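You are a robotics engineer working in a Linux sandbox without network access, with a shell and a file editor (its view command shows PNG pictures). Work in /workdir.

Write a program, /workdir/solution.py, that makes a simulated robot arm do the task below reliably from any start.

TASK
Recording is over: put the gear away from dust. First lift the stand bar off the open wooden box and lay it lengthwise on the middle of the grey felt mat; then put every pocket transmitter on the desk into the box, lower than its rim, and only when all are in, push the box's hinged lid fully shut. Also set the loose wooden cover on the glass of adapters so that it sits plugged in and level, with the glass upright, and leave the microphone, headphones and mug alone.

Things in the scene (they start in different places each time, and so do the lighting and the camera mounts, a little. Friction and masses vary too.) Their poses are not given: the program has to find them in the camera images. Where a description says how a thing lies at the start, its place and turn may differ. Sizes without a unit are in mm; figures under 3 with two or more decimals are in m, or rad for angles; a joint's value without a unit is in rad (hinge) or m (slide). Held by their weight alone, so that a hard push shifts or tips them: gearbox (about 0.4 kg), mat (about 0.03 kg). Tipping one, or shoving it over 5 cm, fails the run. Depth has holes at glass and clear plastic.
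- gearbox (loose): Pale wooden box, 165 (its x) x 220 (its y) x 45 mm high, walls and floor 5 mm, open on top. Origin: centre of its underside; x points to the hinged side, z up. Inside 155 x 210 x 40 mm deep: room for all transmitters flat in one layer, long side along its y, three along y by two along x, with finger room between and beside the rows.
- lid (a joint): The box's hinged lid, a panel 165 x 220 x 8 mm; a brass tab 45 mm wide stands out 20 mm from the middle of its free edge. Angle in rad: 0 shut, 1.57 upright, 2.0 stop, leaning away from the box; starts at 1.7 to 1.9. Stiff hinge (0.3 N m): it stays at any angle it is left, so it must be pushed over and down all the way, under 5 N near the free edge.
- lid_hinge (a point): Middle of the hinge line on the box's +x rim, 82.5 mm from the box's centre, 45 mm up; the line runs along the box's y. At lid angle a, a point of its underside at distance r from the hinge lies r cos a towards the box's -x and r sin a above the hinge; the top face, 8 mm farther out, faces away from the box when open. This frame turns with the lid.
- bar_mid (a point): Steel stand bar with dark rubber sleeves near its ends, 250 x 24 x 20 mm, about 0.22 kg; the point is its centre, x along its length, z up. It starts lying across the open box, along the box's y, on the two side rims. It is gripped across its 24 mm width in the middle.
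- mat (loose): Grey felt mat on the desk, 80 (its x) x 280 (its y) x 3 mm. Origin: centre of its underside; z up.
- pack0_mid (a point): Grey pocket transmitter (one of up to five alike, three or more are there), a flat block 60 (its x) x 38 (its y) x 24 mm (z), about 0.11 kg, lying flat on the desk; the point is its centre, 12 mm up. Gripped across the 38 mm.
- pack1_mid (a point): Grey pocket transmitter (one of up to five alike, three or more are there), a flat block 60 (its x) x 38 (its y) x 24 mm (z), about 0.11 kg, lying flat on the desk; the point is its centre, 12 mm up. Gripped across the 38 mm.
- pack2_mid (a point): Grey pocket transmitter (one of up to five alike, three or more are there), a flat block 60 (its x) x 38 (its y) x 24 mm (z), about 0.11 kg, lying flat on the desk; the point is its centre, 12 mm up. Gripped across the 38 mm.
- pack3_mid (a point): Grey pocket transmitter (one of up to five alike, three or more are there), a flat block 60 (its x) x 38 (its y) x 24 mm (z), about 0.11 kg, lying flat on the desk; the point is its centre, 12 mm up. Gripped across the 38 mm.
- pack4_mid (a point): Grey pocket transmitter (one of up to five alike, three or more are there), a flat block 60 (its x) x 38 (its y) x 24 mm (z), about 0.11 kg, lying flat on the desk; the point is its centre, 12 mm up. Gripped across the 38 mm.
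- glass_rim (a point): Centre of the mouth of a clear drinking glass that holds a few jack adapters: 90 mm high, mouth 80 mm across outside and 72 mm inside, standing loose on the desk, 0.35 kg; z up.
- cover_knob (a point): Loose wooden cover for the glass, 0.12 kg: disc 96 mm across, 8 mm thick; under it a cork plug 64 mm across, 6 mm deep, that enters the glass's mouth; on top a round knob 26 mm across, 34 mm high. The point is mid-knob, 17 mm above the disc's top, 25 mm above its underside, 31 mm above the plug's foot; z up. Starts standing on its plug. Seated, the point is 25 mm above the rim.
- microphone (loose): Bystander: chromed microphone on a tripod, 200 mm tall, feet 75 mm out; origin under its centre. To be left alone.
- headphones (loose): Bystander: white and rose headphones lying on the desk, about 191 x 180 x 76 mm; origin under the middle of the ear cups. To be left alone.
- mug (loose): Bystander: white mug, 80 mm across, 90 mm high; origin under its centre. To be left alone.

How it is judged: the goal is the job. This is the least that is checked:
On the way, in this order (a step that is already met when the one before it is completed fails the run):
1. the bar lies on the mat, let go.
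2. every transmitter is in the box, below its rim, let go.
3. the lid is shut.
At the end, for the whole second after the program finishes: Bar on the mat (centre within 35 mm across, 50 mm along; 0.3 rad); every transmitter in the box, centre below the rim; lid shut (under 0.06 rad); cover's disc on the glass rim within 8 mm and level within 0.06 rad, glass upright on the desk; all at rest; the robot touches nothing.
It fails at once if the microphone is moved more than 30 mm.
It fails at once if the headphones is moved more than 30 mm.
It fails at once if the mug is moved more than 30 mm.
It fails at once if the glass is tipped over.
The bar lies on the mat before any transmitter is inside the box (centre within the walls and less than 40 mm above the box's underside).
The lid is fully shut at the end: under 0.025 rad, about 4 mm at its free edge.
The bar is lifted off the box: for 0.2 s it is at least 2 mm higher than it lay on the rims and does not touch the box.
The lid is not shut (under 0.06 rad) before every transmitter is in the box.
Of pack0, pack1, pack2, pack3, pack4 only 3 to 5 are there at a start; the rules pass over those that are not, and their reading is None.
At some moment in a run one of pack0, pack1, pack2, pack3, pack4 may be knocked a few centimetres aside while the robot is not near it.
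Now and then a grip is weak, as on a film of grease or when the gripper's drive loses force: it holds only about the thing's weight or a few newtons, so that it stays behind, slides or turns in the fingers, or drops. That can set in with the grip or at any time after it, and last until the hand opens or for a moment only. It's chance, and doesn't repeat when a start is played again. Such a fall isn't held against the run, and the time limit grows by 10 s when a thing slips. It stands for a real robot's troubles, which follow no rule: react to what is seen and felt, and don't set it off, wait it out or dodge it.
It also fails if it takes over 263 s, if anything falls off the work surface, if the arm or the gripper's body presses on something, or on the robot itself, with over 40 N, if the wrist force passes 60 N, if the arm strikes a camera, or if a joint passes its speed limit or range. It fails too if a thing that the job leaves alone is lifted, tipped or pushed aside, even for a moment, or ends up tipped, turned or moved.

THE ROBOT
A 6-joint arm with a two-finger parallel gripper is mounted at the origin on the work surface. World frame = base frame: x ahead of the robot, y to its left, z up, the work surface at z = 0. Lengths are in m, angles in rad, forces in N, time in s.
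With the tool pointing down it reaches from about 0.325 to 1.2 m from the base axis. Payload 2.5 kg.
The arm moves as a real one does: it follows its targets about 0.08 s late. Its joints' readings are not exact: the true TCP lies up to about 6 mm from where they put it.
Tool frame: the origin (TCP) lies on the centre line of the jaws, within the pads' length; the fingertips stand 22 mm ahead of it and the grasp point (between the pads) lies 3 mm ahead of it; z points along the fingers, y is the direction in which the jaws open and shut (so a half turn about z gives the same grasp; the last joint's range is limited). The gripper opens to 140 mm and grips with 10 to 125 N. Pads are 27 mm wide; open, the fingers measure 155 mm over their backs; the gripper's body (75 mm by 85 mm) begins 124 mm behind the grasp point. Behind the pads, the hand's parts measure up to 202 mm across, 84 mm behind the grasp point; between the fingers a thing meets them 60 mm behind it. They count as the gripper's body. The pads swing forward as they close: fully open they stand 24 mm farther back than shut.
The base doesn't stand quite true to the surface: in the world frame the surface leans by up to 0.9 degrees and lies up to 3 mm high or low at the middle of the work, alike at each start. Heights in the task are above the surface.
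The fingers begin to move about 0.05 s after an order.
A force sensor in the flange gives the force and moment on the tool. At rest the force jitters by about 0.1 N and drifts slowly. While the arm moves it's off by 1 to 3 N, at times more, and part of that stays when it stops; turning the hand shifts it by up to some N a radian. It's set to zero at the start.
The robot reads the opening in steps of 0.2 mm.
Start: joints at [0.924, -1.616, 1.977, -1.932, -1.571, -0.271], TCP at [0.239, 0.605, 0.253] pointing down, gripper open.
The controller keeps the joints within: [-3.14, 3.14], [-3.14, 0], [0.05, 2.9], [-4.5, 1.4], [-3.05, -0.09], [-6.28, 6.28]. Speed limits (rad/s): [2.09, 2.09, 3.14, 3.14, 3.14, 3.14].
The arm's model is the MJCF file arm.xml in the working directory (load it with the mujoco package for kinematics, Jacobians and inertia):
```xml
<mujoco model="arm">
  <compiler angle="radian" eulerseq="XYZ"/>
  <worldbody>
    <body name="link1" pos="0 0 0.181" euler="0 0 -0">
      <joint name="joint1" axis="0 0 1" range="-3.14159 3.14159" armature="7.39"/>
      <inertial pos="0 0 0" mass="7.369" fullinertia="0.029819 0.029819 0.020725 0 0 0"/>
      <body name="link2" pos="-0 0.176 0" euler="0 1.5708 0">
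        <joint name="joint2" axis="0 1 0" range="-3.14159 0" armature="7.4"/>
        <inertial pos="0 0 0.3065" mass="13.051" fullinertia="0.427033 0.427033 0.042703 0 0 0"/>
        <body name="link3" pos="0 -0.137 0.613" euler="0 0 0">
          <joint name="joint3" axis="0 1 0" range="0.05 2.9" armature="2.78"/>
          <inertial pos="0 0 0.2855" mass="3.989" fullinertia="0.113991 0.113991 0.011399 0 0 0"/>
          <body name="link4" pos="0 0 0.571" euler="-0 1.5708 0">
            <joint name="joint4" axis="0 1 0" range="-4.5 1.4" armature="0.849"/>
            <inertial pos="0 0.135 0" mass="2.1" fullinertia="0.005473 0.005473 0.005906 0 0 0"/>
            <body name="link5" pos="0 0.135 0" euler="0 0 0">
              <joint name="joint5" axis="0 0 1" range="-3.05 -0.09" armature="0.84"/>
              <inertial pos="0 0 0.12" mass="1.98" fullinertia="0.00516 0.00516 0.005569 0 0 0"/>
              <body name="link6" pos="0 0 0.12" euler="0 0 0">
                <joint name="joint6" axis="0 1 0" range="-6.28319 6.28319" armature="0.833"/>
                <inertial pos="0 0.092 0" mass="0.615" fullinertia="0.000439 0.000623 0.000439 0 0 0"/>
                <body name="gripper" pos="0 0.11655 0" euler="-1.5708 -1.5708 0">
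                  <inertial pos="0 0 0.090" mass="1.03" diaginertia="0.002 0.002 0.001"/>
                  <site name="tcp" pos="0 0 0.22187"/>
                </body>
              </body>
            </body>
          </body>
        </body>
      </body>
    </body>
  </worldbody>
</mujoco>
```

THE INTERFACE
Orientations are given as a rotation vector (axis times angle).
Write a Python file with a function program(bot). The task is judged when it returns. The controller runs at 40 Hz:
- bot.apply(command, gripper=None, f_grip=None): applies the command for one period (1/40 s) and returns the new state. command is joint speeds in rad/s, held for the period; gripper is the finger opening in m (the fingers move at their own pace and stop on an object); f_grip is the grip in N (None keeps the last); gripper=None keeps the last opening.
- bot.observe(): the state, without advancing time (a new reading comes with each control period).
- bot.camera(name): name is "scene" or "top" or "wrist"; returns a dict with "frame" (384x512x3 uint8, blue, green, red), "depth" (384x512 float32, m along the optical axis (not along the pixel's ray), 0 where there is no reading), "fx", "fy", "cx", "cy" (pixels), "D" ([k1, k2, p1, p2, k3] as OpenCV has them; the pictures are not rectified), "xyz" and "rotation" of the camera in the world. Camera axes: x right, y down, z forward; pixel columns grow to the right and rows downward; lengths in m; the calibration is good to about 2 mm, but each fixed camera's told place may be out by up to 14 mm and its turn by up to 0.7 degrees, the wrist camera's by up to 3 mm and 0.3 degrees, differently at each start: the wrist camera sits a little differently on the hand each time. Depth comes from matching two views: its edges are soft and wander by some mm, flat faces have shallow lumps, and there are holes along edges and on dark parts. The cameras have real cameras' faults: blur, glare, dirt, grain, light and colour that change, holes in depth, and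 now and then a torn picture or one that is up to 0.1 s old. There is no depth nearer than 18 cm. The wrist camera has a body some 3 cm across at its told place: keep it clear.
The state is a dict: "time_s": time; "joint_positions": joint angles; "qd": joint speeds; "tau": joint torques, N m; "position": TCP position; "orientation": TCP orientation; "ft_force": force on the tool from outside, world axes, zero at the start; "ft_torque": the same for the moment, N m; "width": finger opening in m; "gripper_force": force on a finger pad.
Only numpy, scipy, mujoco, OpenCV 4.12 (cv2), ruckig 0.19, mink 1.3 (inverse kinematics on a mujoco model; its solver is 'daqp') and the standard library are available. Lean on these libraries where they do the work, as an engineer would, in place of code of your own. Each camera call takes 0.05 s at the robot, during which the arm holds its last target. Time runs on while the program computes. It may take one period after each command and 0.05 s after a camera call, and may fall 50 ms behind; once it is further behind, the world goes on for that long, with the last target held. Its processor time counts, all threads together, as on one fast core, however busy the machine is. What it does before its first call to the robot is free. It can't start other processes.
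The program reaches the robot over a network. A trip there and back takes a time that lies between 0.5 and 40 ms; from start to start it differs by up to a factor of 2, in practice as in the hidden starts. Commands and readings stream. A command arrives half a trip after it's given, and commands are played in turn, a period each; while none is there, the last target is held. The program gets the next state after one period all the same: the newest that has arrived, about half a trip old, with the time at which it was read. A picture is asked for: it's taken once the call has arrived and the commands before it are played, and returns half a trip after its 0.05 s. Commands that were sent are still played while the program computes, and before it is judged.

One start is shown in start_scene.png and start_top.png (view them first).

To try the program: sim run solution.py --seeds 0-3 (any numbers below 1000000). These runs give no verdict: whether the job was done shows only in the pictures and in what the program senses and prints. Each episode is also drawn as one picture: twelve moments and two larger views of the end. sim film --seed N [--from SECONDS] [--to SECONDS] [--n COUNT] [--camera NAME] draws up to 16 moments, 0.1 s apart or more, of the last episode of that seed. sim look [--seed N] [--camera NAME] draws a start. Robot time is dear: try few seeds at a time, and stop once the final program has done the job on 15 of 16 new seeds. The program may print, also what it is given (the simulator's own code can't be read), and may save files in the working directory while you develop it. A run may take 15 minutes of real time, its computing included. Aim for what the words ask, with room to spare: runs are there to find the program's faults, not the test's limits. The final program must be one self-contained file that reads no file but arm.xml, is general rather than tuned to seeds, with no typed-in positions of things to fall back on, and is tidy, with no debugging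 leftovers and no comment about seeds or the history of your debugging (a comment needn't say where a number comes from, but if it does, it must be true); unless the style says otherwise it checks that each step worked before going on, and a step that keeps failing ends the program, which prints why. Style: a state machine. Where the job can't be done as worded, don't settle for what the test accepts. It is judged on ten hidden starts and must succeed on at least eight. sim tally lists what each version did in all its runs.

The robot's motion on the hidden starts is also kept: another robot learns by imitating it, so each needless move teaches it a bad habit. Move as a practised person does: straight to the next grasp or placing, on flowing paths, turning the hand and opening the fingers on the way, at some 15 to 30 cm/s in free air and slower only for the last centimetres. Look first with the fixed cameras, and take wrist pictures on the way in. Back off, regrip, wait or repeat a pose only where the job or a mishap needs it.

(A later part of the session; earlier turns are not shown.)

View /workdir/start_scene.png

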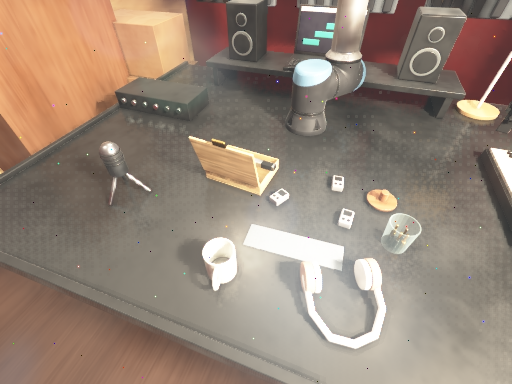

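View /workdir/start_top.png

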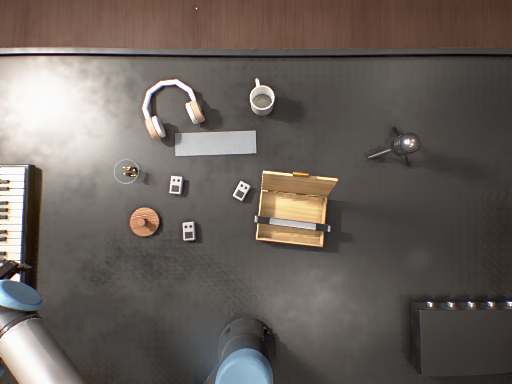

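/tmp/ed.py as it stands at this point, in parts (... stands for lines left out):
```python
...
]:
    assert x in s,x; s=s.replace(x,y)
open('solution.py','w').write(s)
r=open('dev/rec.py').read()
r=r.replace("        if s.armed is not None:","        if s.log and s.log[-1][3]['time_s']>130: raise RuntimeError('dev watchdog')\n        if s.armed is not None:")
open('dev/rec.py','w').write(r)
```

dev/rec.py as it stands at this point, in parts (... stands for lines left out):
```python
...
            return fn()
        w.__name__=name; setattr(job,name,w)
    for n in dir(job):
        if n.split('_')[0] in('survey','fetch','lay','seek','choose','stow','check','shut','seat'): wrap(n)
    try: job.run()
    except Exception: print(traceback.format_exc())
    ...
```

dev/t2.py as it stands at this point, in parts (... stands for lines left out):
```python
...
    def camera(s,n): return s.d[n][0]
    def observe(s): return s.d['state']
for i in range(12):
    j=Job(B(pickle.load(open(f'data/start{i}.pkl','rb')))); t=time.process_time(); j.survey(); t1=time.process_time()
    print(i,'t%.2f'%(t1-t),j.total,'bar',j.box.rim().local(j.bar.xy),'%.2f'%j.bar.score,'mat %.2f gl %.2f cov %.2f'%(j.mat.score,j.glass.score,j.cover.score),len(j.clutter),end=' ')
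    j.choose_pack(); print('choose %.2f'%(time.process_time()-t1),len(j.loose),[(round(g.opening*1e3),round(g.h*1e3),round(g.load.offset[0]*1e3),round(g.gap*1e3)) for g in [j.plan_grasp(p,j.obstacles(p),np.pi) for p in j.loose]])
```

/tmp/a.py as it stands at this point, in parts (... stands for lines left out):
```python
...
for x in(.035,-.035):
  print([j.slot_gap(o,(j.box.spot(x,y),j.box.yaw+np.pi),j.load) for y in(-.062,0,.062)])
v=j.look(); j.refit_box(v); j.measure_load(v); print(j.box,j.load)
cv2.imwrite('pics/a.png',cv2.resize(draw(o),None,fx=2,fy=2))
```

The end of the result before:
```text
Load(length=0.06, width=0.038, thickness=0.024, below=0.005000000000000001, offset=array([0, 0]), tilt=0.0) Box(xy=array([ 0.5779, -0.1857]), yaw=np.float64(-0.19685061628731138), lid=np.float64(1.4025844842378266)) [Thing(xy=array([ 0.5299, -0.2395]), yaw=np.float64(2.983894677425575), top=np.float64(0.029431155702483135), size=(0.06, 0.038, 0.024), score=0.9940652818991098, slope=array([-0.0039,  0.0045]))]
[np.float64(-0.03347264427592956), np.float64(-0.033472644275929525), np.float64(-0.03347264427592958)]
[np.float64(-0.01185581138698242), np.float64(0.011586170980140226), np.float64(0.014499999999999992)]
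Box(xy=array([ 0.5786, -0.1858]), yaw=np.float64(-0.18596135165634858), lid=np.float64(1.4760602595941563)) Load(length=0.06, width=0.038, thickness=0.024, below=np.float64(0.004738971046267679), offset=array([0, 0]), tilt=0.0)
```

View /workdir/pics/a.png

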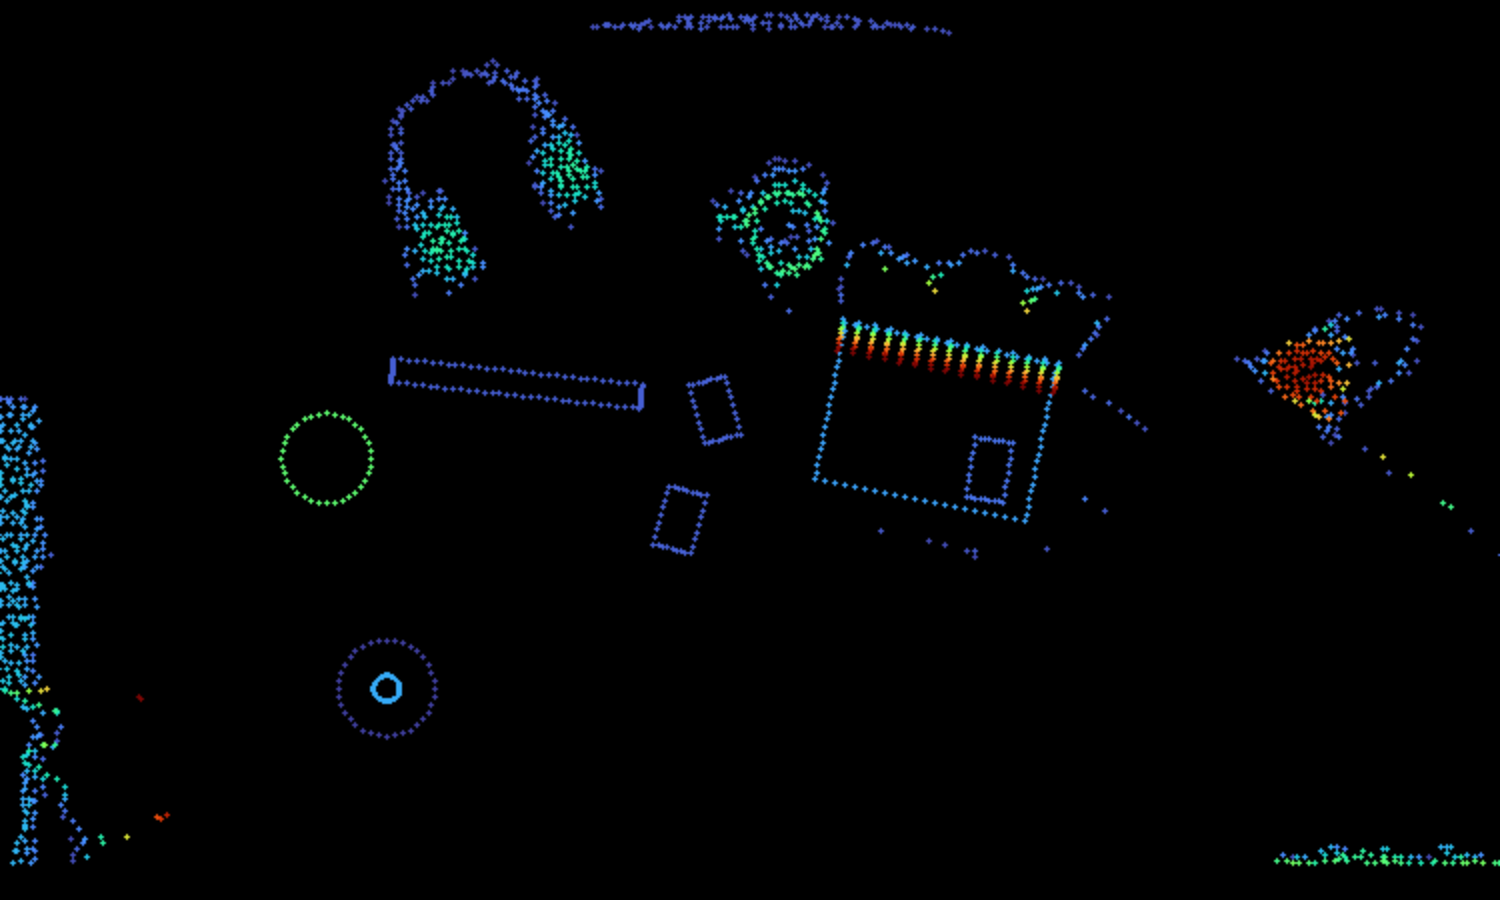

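```bash
cd /workdir; cat > /tmp/ed.py <<'E'
s=open('solution.py').read()
def rep(x,y):
    global s
    assert s.count(x)==1,(s.count(x),x); s=s.replace(x,y)
rep('''FREE, LADEN, EASY, DOWN, CREEP = 0.30, 0.25, 0.12, 0.16, 0.012
ARCH = 0.030                # a crossing's height above the level at which it is just clear
LOOK = 0.055                # how far short of the goal the wrist picture is taken
TRIES = 4
''','''FREE, LADEN, DOWN, EASY, CREEP = 0.28, 0.25, 0.16, 0.10, 0.012
ARCH = 0.035                # a crossing's height above the level at which it is just clear
HOVER = 0.010               # the height above that level from which the wrist camera looks

TRIES = 6                   # visits to a state without headway before giving up
''')
rep('''PACK_ON_SIDE, PACK_ON_END = (0.060, 0.024, 0.038), (0.038, 0.024, 0.060)
''','''PACK_ON_SIDE, PACK_ON_END = (0.060, 0.024, 0.038), (0.038, 0.024, 0.060)
PACK_FACES = (PACK, PACK_ON_SIDE, PACK_ON_END)
''')
rep('''KNOB, KNOB_H = (0.026,), 0.034
''','''KNOB, KNOB_H = (0.026,), 0.034
SLOT_X, SLOT_Y = (0.035, -0.035), (-0.062, 0.0, 0.062)      # how the box's floor is shared out
''')
rep('''class Dropped(Mishap):
    """The load has left the fingers."""


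''','')
rep('raise Dropped(','raise Mishap(')
rep('''def fit_box(points, guess, scale):
    """Fit walls and lid to the points near them; also give the number of points that agree."""
''','''def fit_box(points, guess, scale, lid_in_view=True):
    """Fit walls and lid to the points near them; also give the number of points that agree."""
''')
rep('''    start = x = np.r_[guess.xy, guess.yaw, guess.lid]

    def residuals(x):
        return np.r_[Box(x[:2], *x[2:]).distance(sparse), (x - start) * [0.1, 0.1, 0.02, 0.05]]
''','''    start = x = np.r_[guess.xy, guess.yaw, guess.lid]

    def box_at(x):
        return Box(x[:2], x[2], x[3] if lid_in_view else guess.lid)

    def residuals(x):
        return np.r_[box_at(x).distance(sparse), (x - start) * [0.1, 0.1, 0.02, 0.05]]
''')
rep("    box = Box(x[:2], *x[2:])\n","    box = box_at(x)\n")
rep('''def find_packs(views, least):
    evidence = pooled([view.level(WORK_AREA, PACK[2], 0.012, 0.020) for view in views])
    return WORK_AREA.peaks(*WORK_AREA.match(''','''def find_packs(views, grid, least):
    evidence = pooled([view.level(grid, PACK[2], 0.012, 0.020) for view in views])
    return grid.peaks(*grid.match(''')
rep('''    """The depth image's large holes, with the adapters' gaps in them filled."""
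    mask = cv2.morphologyEx(np.uint8(view.holes), cv2.MORPH_OPEN, np.ones((2, 2), np.uint8))
    return np.float32(cv2.morphologyEx(mask, cv2.MORPH_CLOSE, cv2.getStructuringElement(cv2.MORPH_ELLIPSE, (11, 11))))
''','''    """The depth image's large holes, with whatever shows inside them filled in."""
    mask = cv2.morphologyEx(np.uint8(view.holes), cv2.MORPH_OPEN, np.ones((2, 2), np.uint8))
    mask = cv2.morphologyEx(mask, cv2.MORPH_CLOSE, cv2.getStructuringElement(cv2.MORPH_ELLIPSE, (7, 7)))
    outlines = cv2.findContours(mask, cv2.RETR_EXTERNAL, cv2.CHAIN_APPROX_SIMPLE)[0]
    return np.float32(cv2.drawContours(mask, outlines, -1, 1, cv2.FILLED))
''')
rep('''def measure(view, thing):''','''def find_clutter(views, things):
    """Points on all that stands on the desk besides these things, without the strays along depth edges."""
    points = []
    for view in views:
        step = cv2.morphologyEx(view.picture["depth"], cv2.MORPH_GRADIENT, np.ones((2, 2), np.uint8))
        points.append(view.places[(step < 0.018) & (view.height > 0.018) & (view.height < 0.22)])
    points = np.vstack(points).astype(float)
    points = points[in_reach(points)]
    points = points[np.min([thing.distance(points) for thing in things], 0) > 0.025]
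    labels = clumps(points, 0.010)
    return thinned(points[np.bincount(labels)[labels] > 30], 0.008)


def measure(view, thing):''')
rep("view.points(0.008, 0.125, thing.xy, reach)","view.points(0.008, max(0.08, thing.top + 0.025), thing.xy, reach)")
a=s.index('def locate(view'); b=s.index('# ---------------------------------------------------------------- the arm')
s=s[:a]+'''def locate(view, near, radius, faces, height=None):
    """The thing nearest to a spot that has one of these faces up, or None; its height may be known."""
    grid = Grid(near, radius + faces[0][0] / 2 + 0.015, 0.005 if BAR in faces else 0.003)
    evidence, found = view.level(grid, height, 0.010, 0.020) if height else view.raised(grid), []
    for size in faces:
        yaws = half_turn({BAR: 30, DISC: 1}.get(size, 12))
        peaks = grid.peaks(*grid.match(evidence, size, 0.012, yaws), height or 0, size, 0.25)
        peaks = [peak for peak in peaks if np.linalg.norm(peak.xy - near) < radius]
        for peak in sorted(peaks, key=lambda peak: np.linalg.norm(peak.xy - near) - 0.1 * peak.score)[:3]:
            found.append(measure(view, peak))
            if found[-1].score > 0.85:
                return found[-1]
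    return max((thing for thing in found if thing.score > 0.55), key=lambda thing: thing.score, default=None)


def locate_glass(view, near):
    """Seen from above its mouth, the glass is a round hole in the depth image."""
    grid = Grid(near, 0.085, 0.0015)
    hole = np.nan_to_num(view.sample(solid_holes(view) * ~view.hidden, grid.xy, GLASS_H)) > 0
    evidence = np.where(hole, 1, np.minimum(view.level(grid, GLASS_H, 0.030, 0), 0))
    glass = grid.refine(evidence, grid.best(*grid.match(evidence, GLASS, 0.012), GLASS_H, GLASS))
    return glass if glass.score > 0.7 else None


'''+s[b:]
rep('''        self.height = np.where(self.holes, np.float32("nan"), self.places[..., 2])
''','''        self.height = np.where(self.holes, np.float32("nan"), self.places[..., 2])
        self.hidden = np.zeros_like(self.holes)
        self.hand = None                # for a wrist picture, the hand's place when it was taken

    def hide(self, pixels):
        """Disregard these pixels and their soft edges."""
        self.hidden |= cv2.dilate(np.uint8(pixels & ~self.holes), np.ones((7, 7), np.uint8)) > 0
        self.height[self.hidden] = np.nan
''')
rep('''    """What the hand carries, in the tool's axes from the fingertips."""
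    length: float           # along the tool's x
''','''    """What the hand carries, measured from the fingertips."""
    length: float           # along the hand's yaw
''')
rep('''    def hang(self):
        return self.below + abs(self.tilt) * self.length / 2
''','''    def hang(self):
        return self.below + abs(self.tilt) * self.length / 2

    def hand_for(self, xy, yaw):
        """Where the hand must be for the load's middle to be here."""
        return xy - turned(self.offset, yaw)
''')
a=s.index('    def run(self, done'); 
s=s[:a]+open('/tmp/tail.py').read()
open('solution.py','w').write(s)
E
cat > /tmp/tail.py <<'E'
    def run(self, done=lambda: False):
        """Move until the condition holds or the goal is reached, feeling for bumps and for the load."""
        while not done() and self.time_left() > 0:
            if len(self.forces) == self.forces.maxlen and np.linalg.norm(self.forces[-1] - self.forces[0]) > 14:
                self.stop_short()
                raise Mishap("the hand ran into something")
            if self.held and self.state["width"] < 0.018:
                self.held = None
                raise Mishap("it slipped out of the fingers")
            self.step()

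    def settle(self, periods):
        """Hold still while a contact's force dies away."""
        for _ in range(periods):
            self.forces.clear()
            self.step()

    def stop_short(self):
        """Take the target back to where the lagging arm really is."""
        self.restart(np.r_[self.sensed_tip(), self.pose[3:]])
        self.settle(3)

    def brake(self):
        for axis in [*self.axes, self.way]:
            axis.brake()
        while self.time_left() > 0:
            self.step()
        self.restart(self.pose)

    def touch_down(self, expected, lowest, force=4.0):
        """Go down until something pushes back, creeping for the last millimetres; say whether it did."""
        rest = np.median(self.forces, axis=0)[2]

        def pushed(limit=force):
            return self.forces[-1][2] > rest + limit

        if self.place[2] > expected + 0.005:
            self.aim(h=expected + 0.003, speed=DOWN)
            self.run(lambda: self.place[2] < expected + 0.004 or pushed(2 * force))
        self.aim(h=lowest, speed=CREEP)
        self.run(pushed)
        felt = pushed()
        if felt:
            self.stop_short()
        return felt

    def close(self):
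        """Shut the fingers until they stop; give the opening."""
        self.opening = 0.0
        widths = deque(maxlen=3)
        for period in range(40):
            self.settle(1)
            widths.append(self.state["width"])
            if period > 5 and np.ptp(widths) < 0.0005:
                break
        return self.state["width"]

    def let_go(self):
        self.opening, self.held = self.state["width"] + LET_GO, None
        self.settle(4)


# ---------------------------------------------------------------- the job

@dataclass
class Grasp:
    xy: np.ndarray
    h: float
    yaw: float
    pitch: float
    opening: float
    load: Load
    gap: float = 0.0


def plan_grasp(thing, points, facing):
    """The most ordinary grasp of a block that leaves the fingers room, else the roomiest."""
    length, width, thickness = thing.size
    points = points[np.hypot(*(points[:, :2] - thing.xy).T) < 0.18]
    turns, shifts = ((0,), (0, 0.015, -0.015, 0.03, -0.03)) if thing.size == BAR else ((0, np.pi / 2), (0, 0.011, -0.011))
    # Gripped aslant, a transmitter that stands on end falls flat when it is set down.
    pitches = (-0.65, 0.65) if thing.size == PACK_ON_END else (0,)
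    bites = (min(thickness, PACK[2]) - 0.005, 0.012)
    grasps = []
    for turn, pitch, bite, shift, room in product(turns, pitches, bites, shifts, (FINGER_ROOM, 0.013)):
        along, across = (width, length) if turn else (length, width)
        yaw = nearest_turn(thing.yaw + turn, facing)
        xy = thing.xy + shift * heading(yaw)
        h = max(thing.height(xy) - bite, 0.005)
        load = Load(along, across, thickness, thickness - bite, np.array([-shift, 0]), -thing.slope @ heading(yaw))
        gap = clearance(points, xy, h, yaw, across + room, pitch=pitch)
        grasps.append(Grasp(xy, h, yaw, pitch, across + room, load, gap))
        if gap > 0.006:
            break
    return max(grasps, key=lambda grasp: grasp.gap)


class Job:
    """The state machine: each state is a method that returns the next state."""

    def __init__(self, bot):
        self.arm = Arm(bot)
        self.fixed = [Camera(bot, "top"), Camera(bot, "scene")]
        self.wrist = Camera(bot, "wrist")
        self.mount = None               # the wrist camera's pose in the tool's axes, from the fingertips
        self.aligned = False            # whether the fixed cameras have been checked against the wrist's
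        self.box = self.bar = self.mat = self.cover = self.glass = self.clutter = None
        self.load = self.pack = None    # what is in the hand; the transmitter to fetch
        self.loose, self.stowed, self.total = [], [], 0
        self.ruled_out = []             # spots where a transmitter was suspected in vain
        self.level = 0.0                # the height at which the last crossing was clear

    def run(self):
        """A mishap with an empty hand leads to the state's remedy; a state that keeps failing ends the job."""
        remedies = {self.fetch_bar: self.seek_bar, self.lay_bar: self.seek_bar,
                    self.fetch_pack: self.seek_pack, self.stow_pack: self.seek_pack,
                    self.check_box: self.choose_pack, self.shut_lid: self.check_lid,
                    self.fetch_cover: self.seek_cover, self.seat_cover: self.seek_cover}
        state, visits, reason = self.survey, Counter(), "it doesn't have the wanted effect"
        while state:
            visits[state, len(self.stowed)] += 1
            if visits[state, len(self.stowed)] > TRIES:
                self.arm.brake()
                print(f"Giving up: {state.__name__} keeps failing ({reason}).")
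                return
            try:
                state = state()
            except Mishap as mishap:
                reason = str(mishap)
                print(f"{self.arm.state['time_s']:.1f} s, {state.__name__}: {reason}")
                self.arm.brake()
                if not self.arm.held:
                    self.load, state = None, remedies.get(state, state)
        print(f"Done: bar on the mat, {len(self.stowed)} transmitters in the box, lid shut, cover on the glass.")

    # -- seeing

    def look(self):
        """A wrist picture without the fingers in it; heights are counted from its desk from now on."""
        view = self.wrist.view()
        if self.mount is None:
            self.mount = hand_rotation(*self.arm.pose[3:]).T @ np.c_[view.rotation, view.origin - self.arm.sensed_tip()]
        view.hand = view.desk.place(view.origin - view.rotation @ self.mount[:, :3].T @ self.mount[:, 3])
        tool = cv2.transform(view.cloud, self.mount)
        outward = np.abs(tool[..., 1]) - self.arm.state["width"] / 2
        view.hide((np.abs(tool[..., 0]) < 0.022) & (outward > -0.004) & (outward < 0.040) & (tool[..., 2] < 0.004)
                  & (view.height > view.hand[2] + self.over_load()))
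        self.arm.desk = view.desk
        return view

    def over_load(self):
        """The height above the fingertips at which the fingers stand out from the load."""
        return self.load.thickness - self.load.below + 0.003 if self.load else -0.004

    def look_at_load(self):
        """A wrist picture that shows how the load sits in the fingers, and then leaves it out."""
        view, load, yaw = self.look(), self.load, self.arm.pose[3]
        size = DISC if load.length == DISC[0] else (load.length, load.width, load.thickness)
        seen = Thing(view.hand[:2] + turned(load.offset, yaw), yaw, view.hand[2] - load.below + load.thickness, size)
        view_of_load = view.above(view.hand[2] - load.hang() - 0.015)
        seen = measure(view_of_load, seen)
        if seen.score > 0.6:
            load.offset = turned(seen.xy - view.hand[:2], -yaw) * [1, size == DISC]
            load.below = view.hand[2] - seen.top + load.thickness
            load.tilt = -seen.slope @ heading(yaw)
        else:
            load.tilt = 0.04 / load.length
        print("load", seen.score, load)
        view.hide(view_of_load.height > 0 if False else (view.height > view.hand[2] - load.hang() - 0.010)
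                  & (np.hypot(*(view.places[..., :2] - seen.xy).transpose(2, 0, 1)) < load.length / 2 + 0.015))
        return view

    def refit_box(self, view, lid_in_view=False):
        box, support = fit_box(view.points(0.033, 0.22, self.box.xy, 0.22), self.box, 0.002, lid_in_view)
        if support < 300:
            raise Mishap("the box is not where it was")
        if not self.aligned:
            # The first close look shows by how much the fixed cameras' told places are out.
            shift, self.aligned = box.xy - self.box.xy, True
            for camera in self.fixed:
                camera.shift = camera.shift + shift
            for thing in (self.bar, self.mat, self.cover, self.glass, *self.loose):
                thing.xy = thing.xy + shift
            self.clutter[:, :2] += shift
        self.box = box

    def blank(self, view, *things, margin=0.006):
        """Remove the box and these things from a view."""
        def known(points):
            return np.any([self.box.distance(points) < margin]
                          + [(thing.distance(points) < margin) & (points[:, 2] < thing.top + margin)
                             for thing in things], 0)
        view.flatten(known)
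        return view

    def is_clutter(self, thing):
        return np.sum(thing.distance(self.clutter) < 0) > 3 or self.glass.distance(thing.xy) < 0

    def obstacles(self, but=None):
        """Points on the top edges of everything known; the glass is taken a little too wide."""
        things = [self.box, self.bar, self.cover, replace(self.glass, size=(GLASS[0] + 0.010,)),
                  *self.loose, *self.stowed]
        if self.cover is not but:
            things.append(replace(self.cover, size=KNOB, top=self.cover.top + KNOB_H))
        return np.vstack([self.clutter] + [thing.outline() for thing in things if thing is not but])

    def grasp_in_view(self, view, thing, facing):
        """Plan a grasp among the low things that the picture shows and the tall ones that are known."""
        seen = view.points(0.010, 0.10, thing.xy, 0.09)
        known = self.obstacles(thing)
        points = np.vstack([thinned(seen), known[known[:, 2] > 0.040]])
        own = (thing.distance(points) < 0.008) & (points[:, 2] < thing.height(points[:, :2]) + 0.006)
        grasp = plan_grasp(thing, points[~own], facing)
        if grasp.gap < 0:
            raise Mishap("there is no room for the fingers")
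        return grasp

    # -- moving

    def cross(self, xy, yaw, lowest, but=None, opening=None, short=None):
        """Rise, cross and sink to hover over a spot; return on the last millimetres, or this far short."""
        arm = self.arm
        opening = arm.opening if opening is None else opening
        curve, level = route(self.obstacles(but), np.r_[arm.place[:2], arm.pose[3]], np.r_[xy, yaw],
                             lowest, arm.held or opening, self.load)
        distance, speed = np.linalg.norm(xy - arm.place[:2]), LADEN if self.load else FREE
        cruise = level + np.clip(0.2 * distance, HOVER, ARCH)
        arm.aim(h=cruise, speed=LADEN)
        arm.run(lambda: arm.place[2] + 0.10 * arm.lift.speed > level)
        arm.opening, self.level = opening, level
        arm.follow(curve[:, :2], np.zeros(len(curve)), curve[:, 2], speed)
        arm.aim(xy=xy, h=cruise, yaw=yaw, pitch=0, speed=EASY if arm.place[2] > cruise else LADEN)
        arm.run(lambda: arm.to_go() < (short or 0.04) + 0.05 and arm.place[2] > level)
        arm.aim(h=level + HOVER, speed=EASY)
        if short:
            arm.pace(EASY)
            arm.run(lambda: arm.to_go() < short)
        else:
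            arm.run(lambda: arm.time_left() < 0.15)

    def line_up(self, xy, yaw, pitch=0.0):
        """Finish the crossing; return as soon as a descent would pass the clear level only in line."""
        arm = self.arm
        arm.aim(xy=xy, yaw=yaw, pitch=pitch)
        arm.pace(DOWN)
        arm.run(lambda: arm.time_left(but=arm.lift) < 0.18 + np.clip(arm.place[2] - self.level, 0, 0.06) / DOWN)

    def take(self, grasp):
        arm = self.arm
        arm.opening = grasp.opening
        self.line_up(grasp.xy, grasp.yaw, grasp.pitch)
        arm.aim(h=grasp.h, speed=DOWN)
        arm.run()
        width = arm.close()
        print("take", width, arm.state["gripper_force"], grasp.gap, grasp.load)
        if width < 0.018:
            raise Mishap("the fingers closed on nothing")
        arm.held, self.load = width, grasp.load

    def set_down(self, xy, yaw, surface, level_it):
        """Set the load's middle on a surface at this height and let go; give how high it came to rest."""
        arm, load = self.arm, self.load
        pitch = np.clip(np.arctan(load.tilt), -0.35, 0.35) if level_it and abs(load.tilt) > 0.04 else 0.0
        self.line_up(load.hand_for(xy, yaw) - load.below * np.sin(pitch) * heading(yaw), yaw, pitch)
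        lead = PLUG_H if surface > BOX_H else 0.0
        felt = arm.touch_down(surface + lead + (load.below if pitch else load.hang()),
                              surface + max(load.below - 0.006, 0.001))
        print("down", felt, arm.place[2] - surface - load.below)
        arm.let_go()
        self.load = None

    def back_off(self, h):
        """Get the open hand clear and look at what is below."""
        arm = self.arm
        arm.opening = max(arm.opening, 0.046 if arm.state["width"] < 0.018 else arm.state["width"] + LET_GO / 2)
        arm.aim(h=max(h, arm.place[2]), speed=LADEN)
        arm.run()
        return self.look()

    # -- states: the survey

    def survey(self):
        self.look()
        views = [camera.view() for camera in self.fixed]
        self.box = find_box(views[0])
        self.fixed[1].shift = self.fixed[1].shift + self.box.xy - find_box(views[1]).xy
        views[1] = View(views[1].picture, self.fixed[1])
        self.mat, self.glass, self.cover = find_mat(views), find_glass(views), find_cover(views)
        self.bar = find_bar([self.blank(view, margin=0.010) for view in views], Grid(self.box.xy, 0.16, 0.005))
        self.loose = [pack for pack in find_packs(views, WORK_AREA, 0.62) if self.cover.distance(pack.xy) > 0]
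        self.total = len(self.loose)
        for name, thing in (("mat", self.mat), ("glass", self.glass), ("cover", self.cover), ("bar", self.bar)):
            if thing.score < 0.2:
                raise Mishap(f"the {name} is not to be seen")
        if not 3 <= self.total <= 5:
            raise Mishap(f"{self.total} transmitters are seen")
        self.clutter = find_clutter(views, [self.box, self.box.rim(), self.bar, self.glass, self.cover, *self.loose])
        return self.fetch_bar

    # -- states: the bar

    def fetch_bar(self):
        yaw = nearest_turn(self.bar.yaw, np.clip(self.arm.pose[3], 0, np.pi))
        self.cross(self.bar.xy, yaw, max(self.bar.outline()[:, 2].max(), BOX_H) + 0.015, self.bar, BAR[1] + FINGER_ROOM)
        view = self.look()
        if self.box.rim().distance(self.bar.xy) < 0:
            self.refit_box(view, lid_in_view=not self.aligned)
        bar = locate(self.blank(view), self.bar.xy, 0.04, [BAR])
        if not bar:
            raise Mishap("the bar is not where it was seen")
        self.bar = bar
        self.take(self.grasp_in_view(view, bar, yaw))
        return self.lay_bar

    def lay_bar(self):
        """Aim for the mat's middle, or as near to it as bystanders leave room for the hand."""
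        load, points = self.load, self.obstacles(self.bar)
        yaw = nearest_turn(self.mat.yaw, self.arm.pose[3])

        def gap(xy):
            return clearance(points, load.hand_for(xy, yaw), MAT[2] + load.below, yaw, BAR[1] + LET_GO, load)

        spots = [self.mat.xy + turned([along, across], yaw)
                 for across, along in product((0, 0.008, -0.008, 0.016, -0.016), (0, 0.02, -0.02))]
        xy = max(spots, key=lambda xy: min(0.010, gap(xy)))
        self.cross(load.hand_for(xy, yaw), yaw, BOX_H + 0.015 + load.hang(), self.bar)
        self.look_at_load()
        self.set_down(xy, yaw, MAT[2], level_it=True)
        self.bar = measure(self.look(), Thing(xy, yaw, MAT[2] + BAR[2], BAR))
        if not self.on_mat(self.bar):
            raise Mishap("the bar doesn't lie right on the mat")
        return self.choose_pack

    def on_mat(self, bar):
        along, across = np.abs(self.mat.local(bar.xy))
        return (bar.score > 0.5 and along < 0.030 and across < 0.022 and bar.top < MAT[2] + BAR[1] + 0.003
                and abs(nearest_turn(bar.yaw - self.mat.yaw, 0)) < 0.12)

    def seek_bar(self):
        bar = locate(self.blank(self.back_off(0.11)), self.arm.place[:2], 0.16, [BAR])
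        if not bar:
            bar = find_bar([self.blank(camera.view(), margin=0.010) for camera in self.fixed], WORK_AREA)
        if bar.score < 0.25:
            raise Mishap("the bar is not to be seen")
        self.bar = bar
        return self.choose_pack if self.on_mat(bar) else self.fetch_bar

    # -- states: the transmitters

    def choose_pack(self):
        """See what is still on the desk; take the nearest transmitter that is easy to grasp."""
        views = [self.blank(camera.view(), self.bar, self.cover, margin=0.010) for camera in self.fixed]
        missing = self.total - len(self.stowed)
        grids = [WORK_AREA]
        if self.loose:
            spots = np.array([pack.xy for pack in self.loose])
            grids.insert(0, Grid((spots.min(0) + spots.max(0)) / 2, np.ptp(spots, axis=0) / 2 + 0.11, WORK_AREA.cell))
        for grid in grids:
            seen = [pack for pack in find_packs(views, grid, 0.35)
                    if self.box.rim().distance(pack.xy) > 0 and not self.is_clutter(pack)
                    and (pack.score > 0.62 or all(pack.distance(xy) > 0 for xy in self.ruled_out))]
            if sum(pack.score > 0.62 for pack in seen) >= missing:
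                break
        self.loose = [pack for rank, pack in enumerate(seen) if rank < missing or pack.score > 0.7]
        if not self.loose:
            return self.check_box

        def effort(pack):
            grasp = plan_grasp(pack, self.obstacles(pack), self.box.yaw + np.pi)
            awkward = grasp.load.width > PACK[1] or grasp.gap < 0.006
            return pack.score < 0.62, awkward, np.linalg.norm(pack.xy - self.arm.place[:2])

        self.pack = min(self.loose, key=effort)
        return self.fetch_pack

    def locate_pack(self, view, near, radius):
        """Make the transmitter nearest to a spot the one to fetch, if there is one."""
        pack = locate(self.blank(view, self.bar, self.cover, *self.stowed), near, radius, PACK_FACES)
        if not pack or self.is_clutter(pack):
            return None
        self.loose = [other for other in self.loose if other is not self.pack and pack.distance(other.xy) > 0]
        self.pack = pack
        return pack

    def fetch_pack(self):
        facing = self.box.yaw + np.pi
        grasp = plan_grasp(self.pack, self.obstacles(self.pack), facing)
        self.cross(grasp.xy, grasp.yaw, max(BOX_H, self.pack.top) + 0.015, self.pack, grasp.opening)
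        view = self.look()
        heights = view.height.copy()
        if not self.locate_pack(view, self.pack.xy, 0.075):
            self.ruled_out.append(self.pack.xy)
            raise Mishap("the transmitter is not where it was seen")
        view.height = heights
        if np.linalg.norm(self.pack.xy - view.hand[:2]) > 0.025:
            return self.fetch_pack
        self.take(self.grasp_in_view(view, self.pack, self.arm.pose[3]))
        return self.stow_pack

    def slot_gap(self, points, xy, yaw, load):
        return clearance(points, load.hand_for(xy, yaw), WALL + load.below, yaw, load.width + LET_GO, load)

    def free_slots(self, points, load):
        """Clear spots for a transmitter lying along the box's x, farthest first, each with the hand's yaw."""
        box, slots = self.box, []
        for y in np.sign(box.rim().local(self.mat.xy)[1]) * np.array(SLOT_Y):
            if load.width > load.length:
                slots.append((box.spot(-0.008, y), nearest_turn(box.yaw + np.pi / 2, self.arm.pose[3])))
            else:
                slots += [(box.spot(x, y), box.yaw + np.pi) for x in SLOT_X]
        return [slot for slot in slots if self.slot_gap(points, *slot, load) > 0.002]

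    def plan_slot(self):
        """The next slot or, if a fallen transmitter blocks them all, the roomiest spot."""
        points = self.obstacles()
        points = points[np.hypot(*(points[:, :2] - self.box.xy).T) < 0.20]
        slots = self.free_slots(points, self.load)
        if slots:
            return slots[0]
        slots = [(self.box.spot(x, y), self.box.yaw + turn) for x, y, turn
                 in product(np.linspace(-0.042, 0.042, 11), np.linspace(-0.072, 0.072, 17), (np.pi, np.pi / 2))]
        slot = max(slots, key=lambda slot: self.slot_gap(points, *slot, self.load))
        if self.slot_gap(points, *slot, self.load) < 0:
            raise Mishap("no room is left in the box")
        return slot

    def stow_pack(self):
        load = self.load
        xy, yaw = self.plan_slot()
        self.cross(load.hand_for(xy, yaw), yaw, BOX_H + 0.015 + load.hang())
        in_box = self.box.rim().local(xy)
        self.refit_box(self.look_at_load())
        xy, yaw = self.box.spot(*in_box), nearest_turn(self.box.yaw, yaw, np.pi / 2)
        self.set_down(xy, yaw, WALL, level_it=False)
        pack = measure(self.look(), Thing(xy, yaw, WALL + load.thickness, (load.length, load.width, load.thickness)))
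        if pack.score < 0.4 or not self.box.holds(pack):
            raise Mishap("the transmitter doesn't lie flat in the box")
        self.stowed.append(pack)
        return self.choose_pack

    def seek_pack(self):
        view, rim = self.back_off(0.10), self.box.rim()
        if self.locate_pack(view, view.hand[:2], 0.12) and rim.distance(self.pack.xy) > 0:
            return self.fetch_pack
        return self.inspect_box if rim.distance(view.hand) < 0.06 else self.choose_pack

    def count_stowed(self, view):
        """Note the transmitters that are in the box; give one that lies over its rim, or None."""
        view, packs = self.blank(view, self.bar), []
        while len(packs) < 5 and (pack := locate(view, self.box.xy, 0.13, PACK_FACES)):
            packs.append(pack)
            self.blank(view, pack, margin=0.004)
        self.stowed = [pack for pack in packs if self.box.holds(pack)]
        return next((pack for pack in packs if not self.box.holds(pack) and not self.is_clutter(pack)), None)

    def inspect_box(self):
        """After a fall at the box: see how things lie, and move a transmitter that is in the others' way."""
        self.cross(self.box.spot(0.03, 0.0), self.box.yaw + np.pi, 0.17, opening=0.0)
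        self.arm.run()
        view = self.look()
        self.refit_box(view)
        self.pack = self.count_stowed(view)
        if self.pack:
            return self.fetch_pack

        def free(but=None):
            return len(self.free_slots(self.obstacles(but), Load(*PACK, 0.005)))

        if free() < self.total - len(self.stowed):
            movable = [pack for pack in self.stowed if plan_grasp(pack, self.obstacles(pack), self.arm.pose[3]).gap > 0.002]
            self.pack = max(movable, key=free, default=None)
            if self.pack and free(self.pack) > free() + 1:
                self.stowed = [pack for pack in self.stowed if pack is not self.pack]
                return self.fetch_pack
        return self.choose_pack

    # -- states: the lid

    def on_lid(self, angle):
        """Where the shut fingers stand to push the lid, at this angle, close to its free edge."""
        r, a = BOX_X - 0.013, min(angle, np.pi / 2)
        x = BOX_X / 2 - r * np.cos(a) + LID_T * np.sin(a) + PAD / 2 + (BOX_X + TAB) * np.sin(angle - a)
        return np.r_[self.box.spot(x, 0.0), BOX_H + r * np.sin(a) + LID_T * np.cos(a)]

    def reach_over_lid(self):
        top = BOX_H + LID_T + (BOX_X + TAB) * np.sin(min(self.box.lid + 0.10, np.pi / 2))
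        self.cross(self.on_lid(self.box.lid + 0.10)[:2], self.box.yaw + np.pi, top + 0.004, opening=0.0)

    def check_box(self):
        """On the way over the lid, see that all transmitters are in and none stands above the rim."""
        self.reach_over_lid()
        view = self.look()
        self.refit_box(view, lid_in_view=True)
        self.pack = self.count_stowed(view)
        if self.pack:
            self.arm.brake()
            return self.fetch_pack
        if len(self.stowed) < self.total:
            raise Mishap(f"only {len(self.stowed)} of {self.total} transmitters are in the box")
        return self.shut_lid

    def shut_lid(self):
        arm, box = self.arm, self.box
        path = np.array([self.on_lid(angle) for angle in np.linspace(box.lid + 0.10, 0.03, 120)])
        self.line_up(path[0, :2], box.yaw + np.pi)
        arm.aim(h=path[0, 2], speed=DOWN)
        arm.run(lambda: arm.time_left() < 0.25)
        arm.follow(path[:, :2], path[:, 2], np.zeros(len(path)), DOWN)
        arm.run(lambda: arm.to_go() < 0.001)
        felt = arm.touch_down(path[-1, 2], BOX_H + LID_T - 0.006, force=5.0)
        print("lid", felt, arm.place[2] - BOX_H - LID_T)
        return self.check_lid

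    def check_lid(self):
        points = self.look().points(BOX_H, 0.25, self.box.xy, 0.14)
        points = points[self.box.rim().distance(points) < -0.008]
        if len(points) < 100:
            raise Mishap("the lid is not to be seen")
        # The lid's angle follows from how high its top face stands at each distance from the hinge.
        from_hinge = BOX_X / 2 - self.box.rim().local(points)[:, 0]
        self.box.lid = max(np.median(np.arctan2(points[:, 2] - BOX_H - LID_T, from_hinge)), 0.0)
        print("lid angle", self.box.lid)
        if self.box.lid < 0.015:
            return self.fetch_cover
        self.reach_over_lid()
        return self.shut_lid

    # -- states: the cover

    def locate_cover(self, view, near, radius):
        """The cover's disc, on the glass or lower."""
        on_glass = locate(view, self.glass.xy, 0.03, [DISC], GLASS_H + DISC_T)
        return on_glass or locate(view, near, radius, [DISC])

    def fetch_cover(self):
        """The wrist camera is turned towards the glass, so as to see it past the cover later."""
        arm, way, opening = self.arm, self.glass.xy - self.cover.xy, KNOB[0] + FINGER_ROOM
        yaw = nearest_turn(bearing(way), 0.8 * arm.pose[3], 2 * np.pi) if np.linalg.norm(way) > 0.06 else arm.pose[3]
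        self.cross(self.cover.xy, yaw, max(BOX_H + LID_T, self.cover.top + KNOB_H) + 0.015, self.cover, opening)
        cover = self.locate_cover(self.look(), self.cover.xy, 0.04)
        if not cover:
            raise Mishap("the cover is not where it was seen")
        self.cover = cover
        load = Load(DISC[0], DISC[0], DISC_T + PLUG_H, DISC_T + PLUG_H + 0.006)
        self.take(Grasp(cover.xy - cover.slope * KNOB_H / 2, cover.top + 0.006, yaw, 0, opening, load))
        return self.seat_cover

    def seat_cover(self):
        """The glass is measured just before the cover comes to hide it."""
        arm, yaw, lowest = self.arm, self.arm.pose[3], GLASS_H + 0.012 + self.load.hang()
        if np.linalg.norm(arm.place[:2] - self.glass.xy) > 0.085:
            self.cross(self.glass.xy, yaw, lowest, self.cover, short=0.085)
        else:
            self.cross(self.glass.xy - 0.085 * heading(yaw), yaw, lowest, self.cover)
        glass = locate_glass(self.look_at_load(), self.glass.xy)
        if not glass:
            raise Mishap("the glass is not where it was seen")
        self.glass = glass
        self.set_down(glass.xy, yaw, GLASS_H - PLUG_H, level_it=True)
        return self.seek_cover

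    def seek_cover(self):
        """The job ends once the cover is seen level and right down on the glass."""
        view = self.back_off(GLASS_H + DISC_T + KNOB_H + 0.025)
        cover = self.locate_cover(view, view.hand[:2], 0.14) or find_cover([camera.view() for camera in self.fixed])
        print(cover, self.glass)
        if cover.score < 0.4:
            raise Mishap("the cover is not to be seen")
        self.cover = cover
        if abs(cover.top - GLASS_H - DISC_T) < 0.0025 and np.linalg.norm(cover.slope) < 0.03:
            return None
        return self.fetch_cover


def program(bot):
    cv2.setNumThreads(1)
    Job(bot).run()
E
python /tmp/ed.py
cat > /tmp/ed2.py <<'E'
s=open('solution.py').read()
def rep(x,y):
    global s
    assert s.count(x)==1,(s.count(x),x); s=s.replace(x,y)
rep('''        view_of_load = view.above(view.hand[2] - load.hang() - 0.015)
        seen = measure(view_of_load, seen)
''','''        seen = measure(view, seen)
''')
rep('''        view.hide(view_of_load.height > 0 if False else (view.height > view.hand[2] - load.hang() - 0.010)
                  & (np.hypot(*(view.places[..., :2] - seen.xy).transpose(2, 0, 1)) < load.length / 2 + 0.015))
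''','''        high = view.height > view.hand[2] - load.hang() - 0.010
        high[high] = seen.distance(view.places[high]) < 0.015
        view.hide(high)
''')
rep('''& (tool[..., 2] < 0.004)
                  & (view.height > view.hand[2] + self.over_load()))''','''& (tool[..., 2] < 0.004))''')
a=s.index('    def over_load'); b=s.index('    def look_at_load'); s=s[:a]+s[b:]
rep('''    def flatten(self, known):
        """Count as bare desk the raised pixels that belong to known things."""
        raised = (self.height > 0.008) & (self.height < 0.10)
        self.height[raised] *= ~known(self.places[raised])
''','''    def flattened(self, known):
        """A copy in which the raised pixels that belong to known things count as bare desk."""
        view, raised = copy(self), (self.height > 0.008) & (self.height < 0.10)
        view.height = self.height.copy()
        view.height[raised] *= ~known(self.places[raised])
        return view
''')
rep("from dataclasses","from copy import copy\nfrom dataclasses")
rep('''        """Remove the box and these things from a view."""''','''        """The view without the box and these things."""''')
rep("        view.flatten(known)\n        return view\n","        return view.flattened(known)\n")
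rep("        heights = view.height.copy()\n","");rep("        view.height = heights\n","")
rep("            self.blank(view, pack, margin=0.004)","            view = self.blank(view, pack, margin=0.004)")
open('solution.py','w').write(s)
r=open('dev/rec.py').read().replace("'shut','seat')","'shut','seat','inspect')")
open('dev/rec.py','w').write(r)
E
python /tmp/ed2.py; sed -i 's/j.plan_grasp/plan_grasp/' dev/t2.py; python dev/t2.py
cat > /tmp/a.py <<'E'
import sys; sys.path.insert(0,'dev')
from rp import *
class B:
    def __init__(s,d): s.d=d
    def camera(s,n): return s.d[n][0]
    def observe(s): return s.d['state']
ims=[]
for i in (1,2,5,6,9,11):
    j=Job(B(pickle.load(open(f'data/start{i}.pkl','rb')))); j.survey(); ims.append(draw(j.obstacles()))
cv2.imwrite('pics/a.png',np.vstack([np.hstack(ims[i:i+2]) for i in (0,2,4)]))
for p in (4,9,15,20,25,32):
    j=restore('89621',p); t=time.process_time(); v=j.look_at_load(); print(time.process_time()-t)
print(locate_glass(v,j.glass.xy))
j=restore('89621',29); t=time.process_time(); v=j.look(); j.refit_box(v); print(j.count_stowed(v),j.stowed,time.process_time()-t)
j=restore('89621',31); t=time.process_time(); print(j.locate_cover(j.look(),j.cover.xy,.04),time.process_time()-t)
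j=restore('89621',33); t=time.process_time(); print(j.locate_cover(j.look(),j.glass.xy,.14),time.process_time()-t)
E
python /tmp/a.py
```

View /workdir/pics/a.png

```text
0 t0.85 3 bar [-0.023 -0.016] 0.59 mat 0.65 gl 0.83 cov 0.87 1084 choose 0.06 3 [(80, 5, 0, 36), (58, 5, 0, 25), (58, 5, 0, 59)]
1 t0.85 4 bar [0.008 0.012] 0.60 mat 0.60 gl 0.80 cov 0.87 958 choose 0.06 4 [(58, 5, 0, 29), (58, 5, 0, 62), (58, 5, 0, 29), (58, 5, 0, 37)]
2 t0.77 3 bar [-0.03  -0.004] 0.64 mat 0.49 gl 0.83 cov 0.87 1240 choose 0.06 3 [(58, 5, 0, 30), (58, 5, 0, 33), (80, 5, 0, 24)]
3 t0.76 3 bar [-0.03  -0.002] 0.63 mat 0.34 gl 0.79 cov 0.82 979 choose 0.06 3 [(58, 5, 0, 27), (58, 5, 0, 88), (58, 5, 0, 38)]
4 t0.77 4 bar [-0.002  0.015] 0.56 mat 0.58 gl 0.80 cov 0.88 922 choose 0.06 4 [(58, 5, 0, 10), (58, 5, 0, 25), (58, 5, 0, 26), (58, 5, 0, 25)]
5 t0.76 4 bar [-0.004 -0.006] 0.64 mat 0.54 gl 0.78 cov 0.88 1185 choose 0.06 4 [(58, 5, 0, 43), (58, 5, 0, 18), (58, 5, 0, 33), (58, 5, 0, 37)]
6 t0.81 5 bar [0.015 0.001] 0.67 mat 0.57 gl 0.82 cov 0.82 1124 choose 0.07 5 [(58, 5, 0, 78), (58, 5, 0, 28), (58, 5, 0, 28), (58, 5, 0, 38), (58, 5, 0, 48)]
7 t0.79 4 bar [-0.02   0.003] 0.58 mat 0.54 gl 0.74 cov 0.80 1082 choose 0.06 4 [(58, 5, 0, 7), (58, 5, 0, 12), (58, 5, 0, 28), (58, 5, 0, 24)]
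8 t0.73 3 bar [0.002 0.025] 0.36 mat 0.48 gl 0.82 cov 0.87 898 choose 0.06 3 [(58, 5, 0, 30), (58, 5, 0, 24), (58, 5, 0, 94)]
9 t0.74 4 bar [0.001 0.015] 0.65 mat 0.45 gl 0.81 cov 0.87 1000 choose 0.06 4 [(58, 5, 0, 16), (58, 5, 0, 29), (58, 5, 0, 21), (58, 5, 0, 30)]
10 t0.78 5 bar [-0.008 -0.016] 0.55 mat 0.52 gl 0.80 cov 0.89 956 choose 0.22 5 [(58, 5, 0, 51), (58, 5, 0, 70), (58, 5, 0, 24), (58, 5, 0, 46), (58, 5, -11, -3)]
11 t0.74 4 bar [-0.026  0.006] 0.60 mat 0.63 gl 0.79 cov 0.85 1070 choose 0.22 4 [(58, 5, 0, 19), (58, 5, 0, 61), (58, 5, 0, 67), (58, 12, -11, -5)]
load 0.9842829076620825 Load(length=0.25, width=0.024, thickness=0.02, below=np.float64(0.00526637060634989), offset=array([-0.0018, -0.    ]), tilt=np.float64(0.001203651064834499))
0.02739392399999474
load 0.9750445632798574 Load(length=0.06, width=0.038, thickness=0.024, below=np.float64(0.00548944411072589), offset=array([ 0.0021, -0.    ]), tilt=np.float64(0.002813517564551311))
0.020364174000008006
load 1.0 Load(length=0.06, width=0.038, thickness=0.024, below=np.float64(0.0047509388673490985), offset=array([-0.0004,  0.    ]), tilt=np.float64(-0.012659108436931951))
0.01952910300002486
load 0.4461538461538462 Load(length=0.024, width=0.06, thickness=0.038, below=0.019, offset=array([0, 0]), tilt=1.6666666666666667)
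0.021965332999997145
load 0.9963436928702011 Load(length=0.06, width=0.038, thickness=0.024, below=np.float64(0.004744071753891792), offset=array([ 0.0013, -0.    ]), tilt=np.float64(-0.002222424993233838))
0.02483483099999262
load 0.9646302250803859 Load(length=0.096, width=0.096, thickness=0.014, below=np.float64(0.020359612106458633), offset=array([ 0.0009, -0.0006]), tilt=np.float64(-0.004663745557227865))
0.01952608499999542
Thing(xy=array([0.547 , 0.4209]), yaw=np.float64(0.0), top=0.09, size=(0.08,), score=1.0, slope=array([0., 0.]))
None [Thing(xy=array([ 0.569 , -0.1936]), yaw=np.float64(2.7359334880618253), top=np.float64(0.029377688558331526), size=(0.06, 0.038, 0.024), score=0.9627749576988156, slope=array([ 0.0017, -0.0097])), Thing(xy=array([ 0.6185, -0.1596]), yaw=np.float64(2.9587459241759526), top=np.float64(0.02916852721528004), size=(0.06, 0.038, 0.024), score=0.937394247038917, slope=array([-0.0301, -0.0109])), Thing(xy=array([ 0.5575, -0.1218]), yaw=np.float64(2.9878288677251974), top=np.float64(0.02951813496630249), size=(0.06, 0.038, 0.024), score=0.9359730412805392, slope=array([-0.0159,  0.022 ])), Thing(xy=array([ 0.5339, -0.2413]), yaw=np.float64(2.98465339322468), top=np.float64(0.029417139022405035), size=(0.06, 0.038, 0.024), score=0.9560067681895094, slope=array([-0.0013, -0.0348]))] 0.4859992099999886
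Thing(xy=array([0.317 , 0.3626]), yaw=np.float64(0.0), top=np.float64(0.014120750152064957), size=(0.096,), score=0.9985915492957746, slope=array([-0.0038, -0.0033])) 0.02663570600000753
Thing(xy=array([0.5484, 0.4204]), yaw=np.float64(0.0), top=np.float64(0.09813734651539549), size=(0.096,), score=0.9217330538085255, slope=array([-0.0004,  0.    ])) 0.022646640000004936
```

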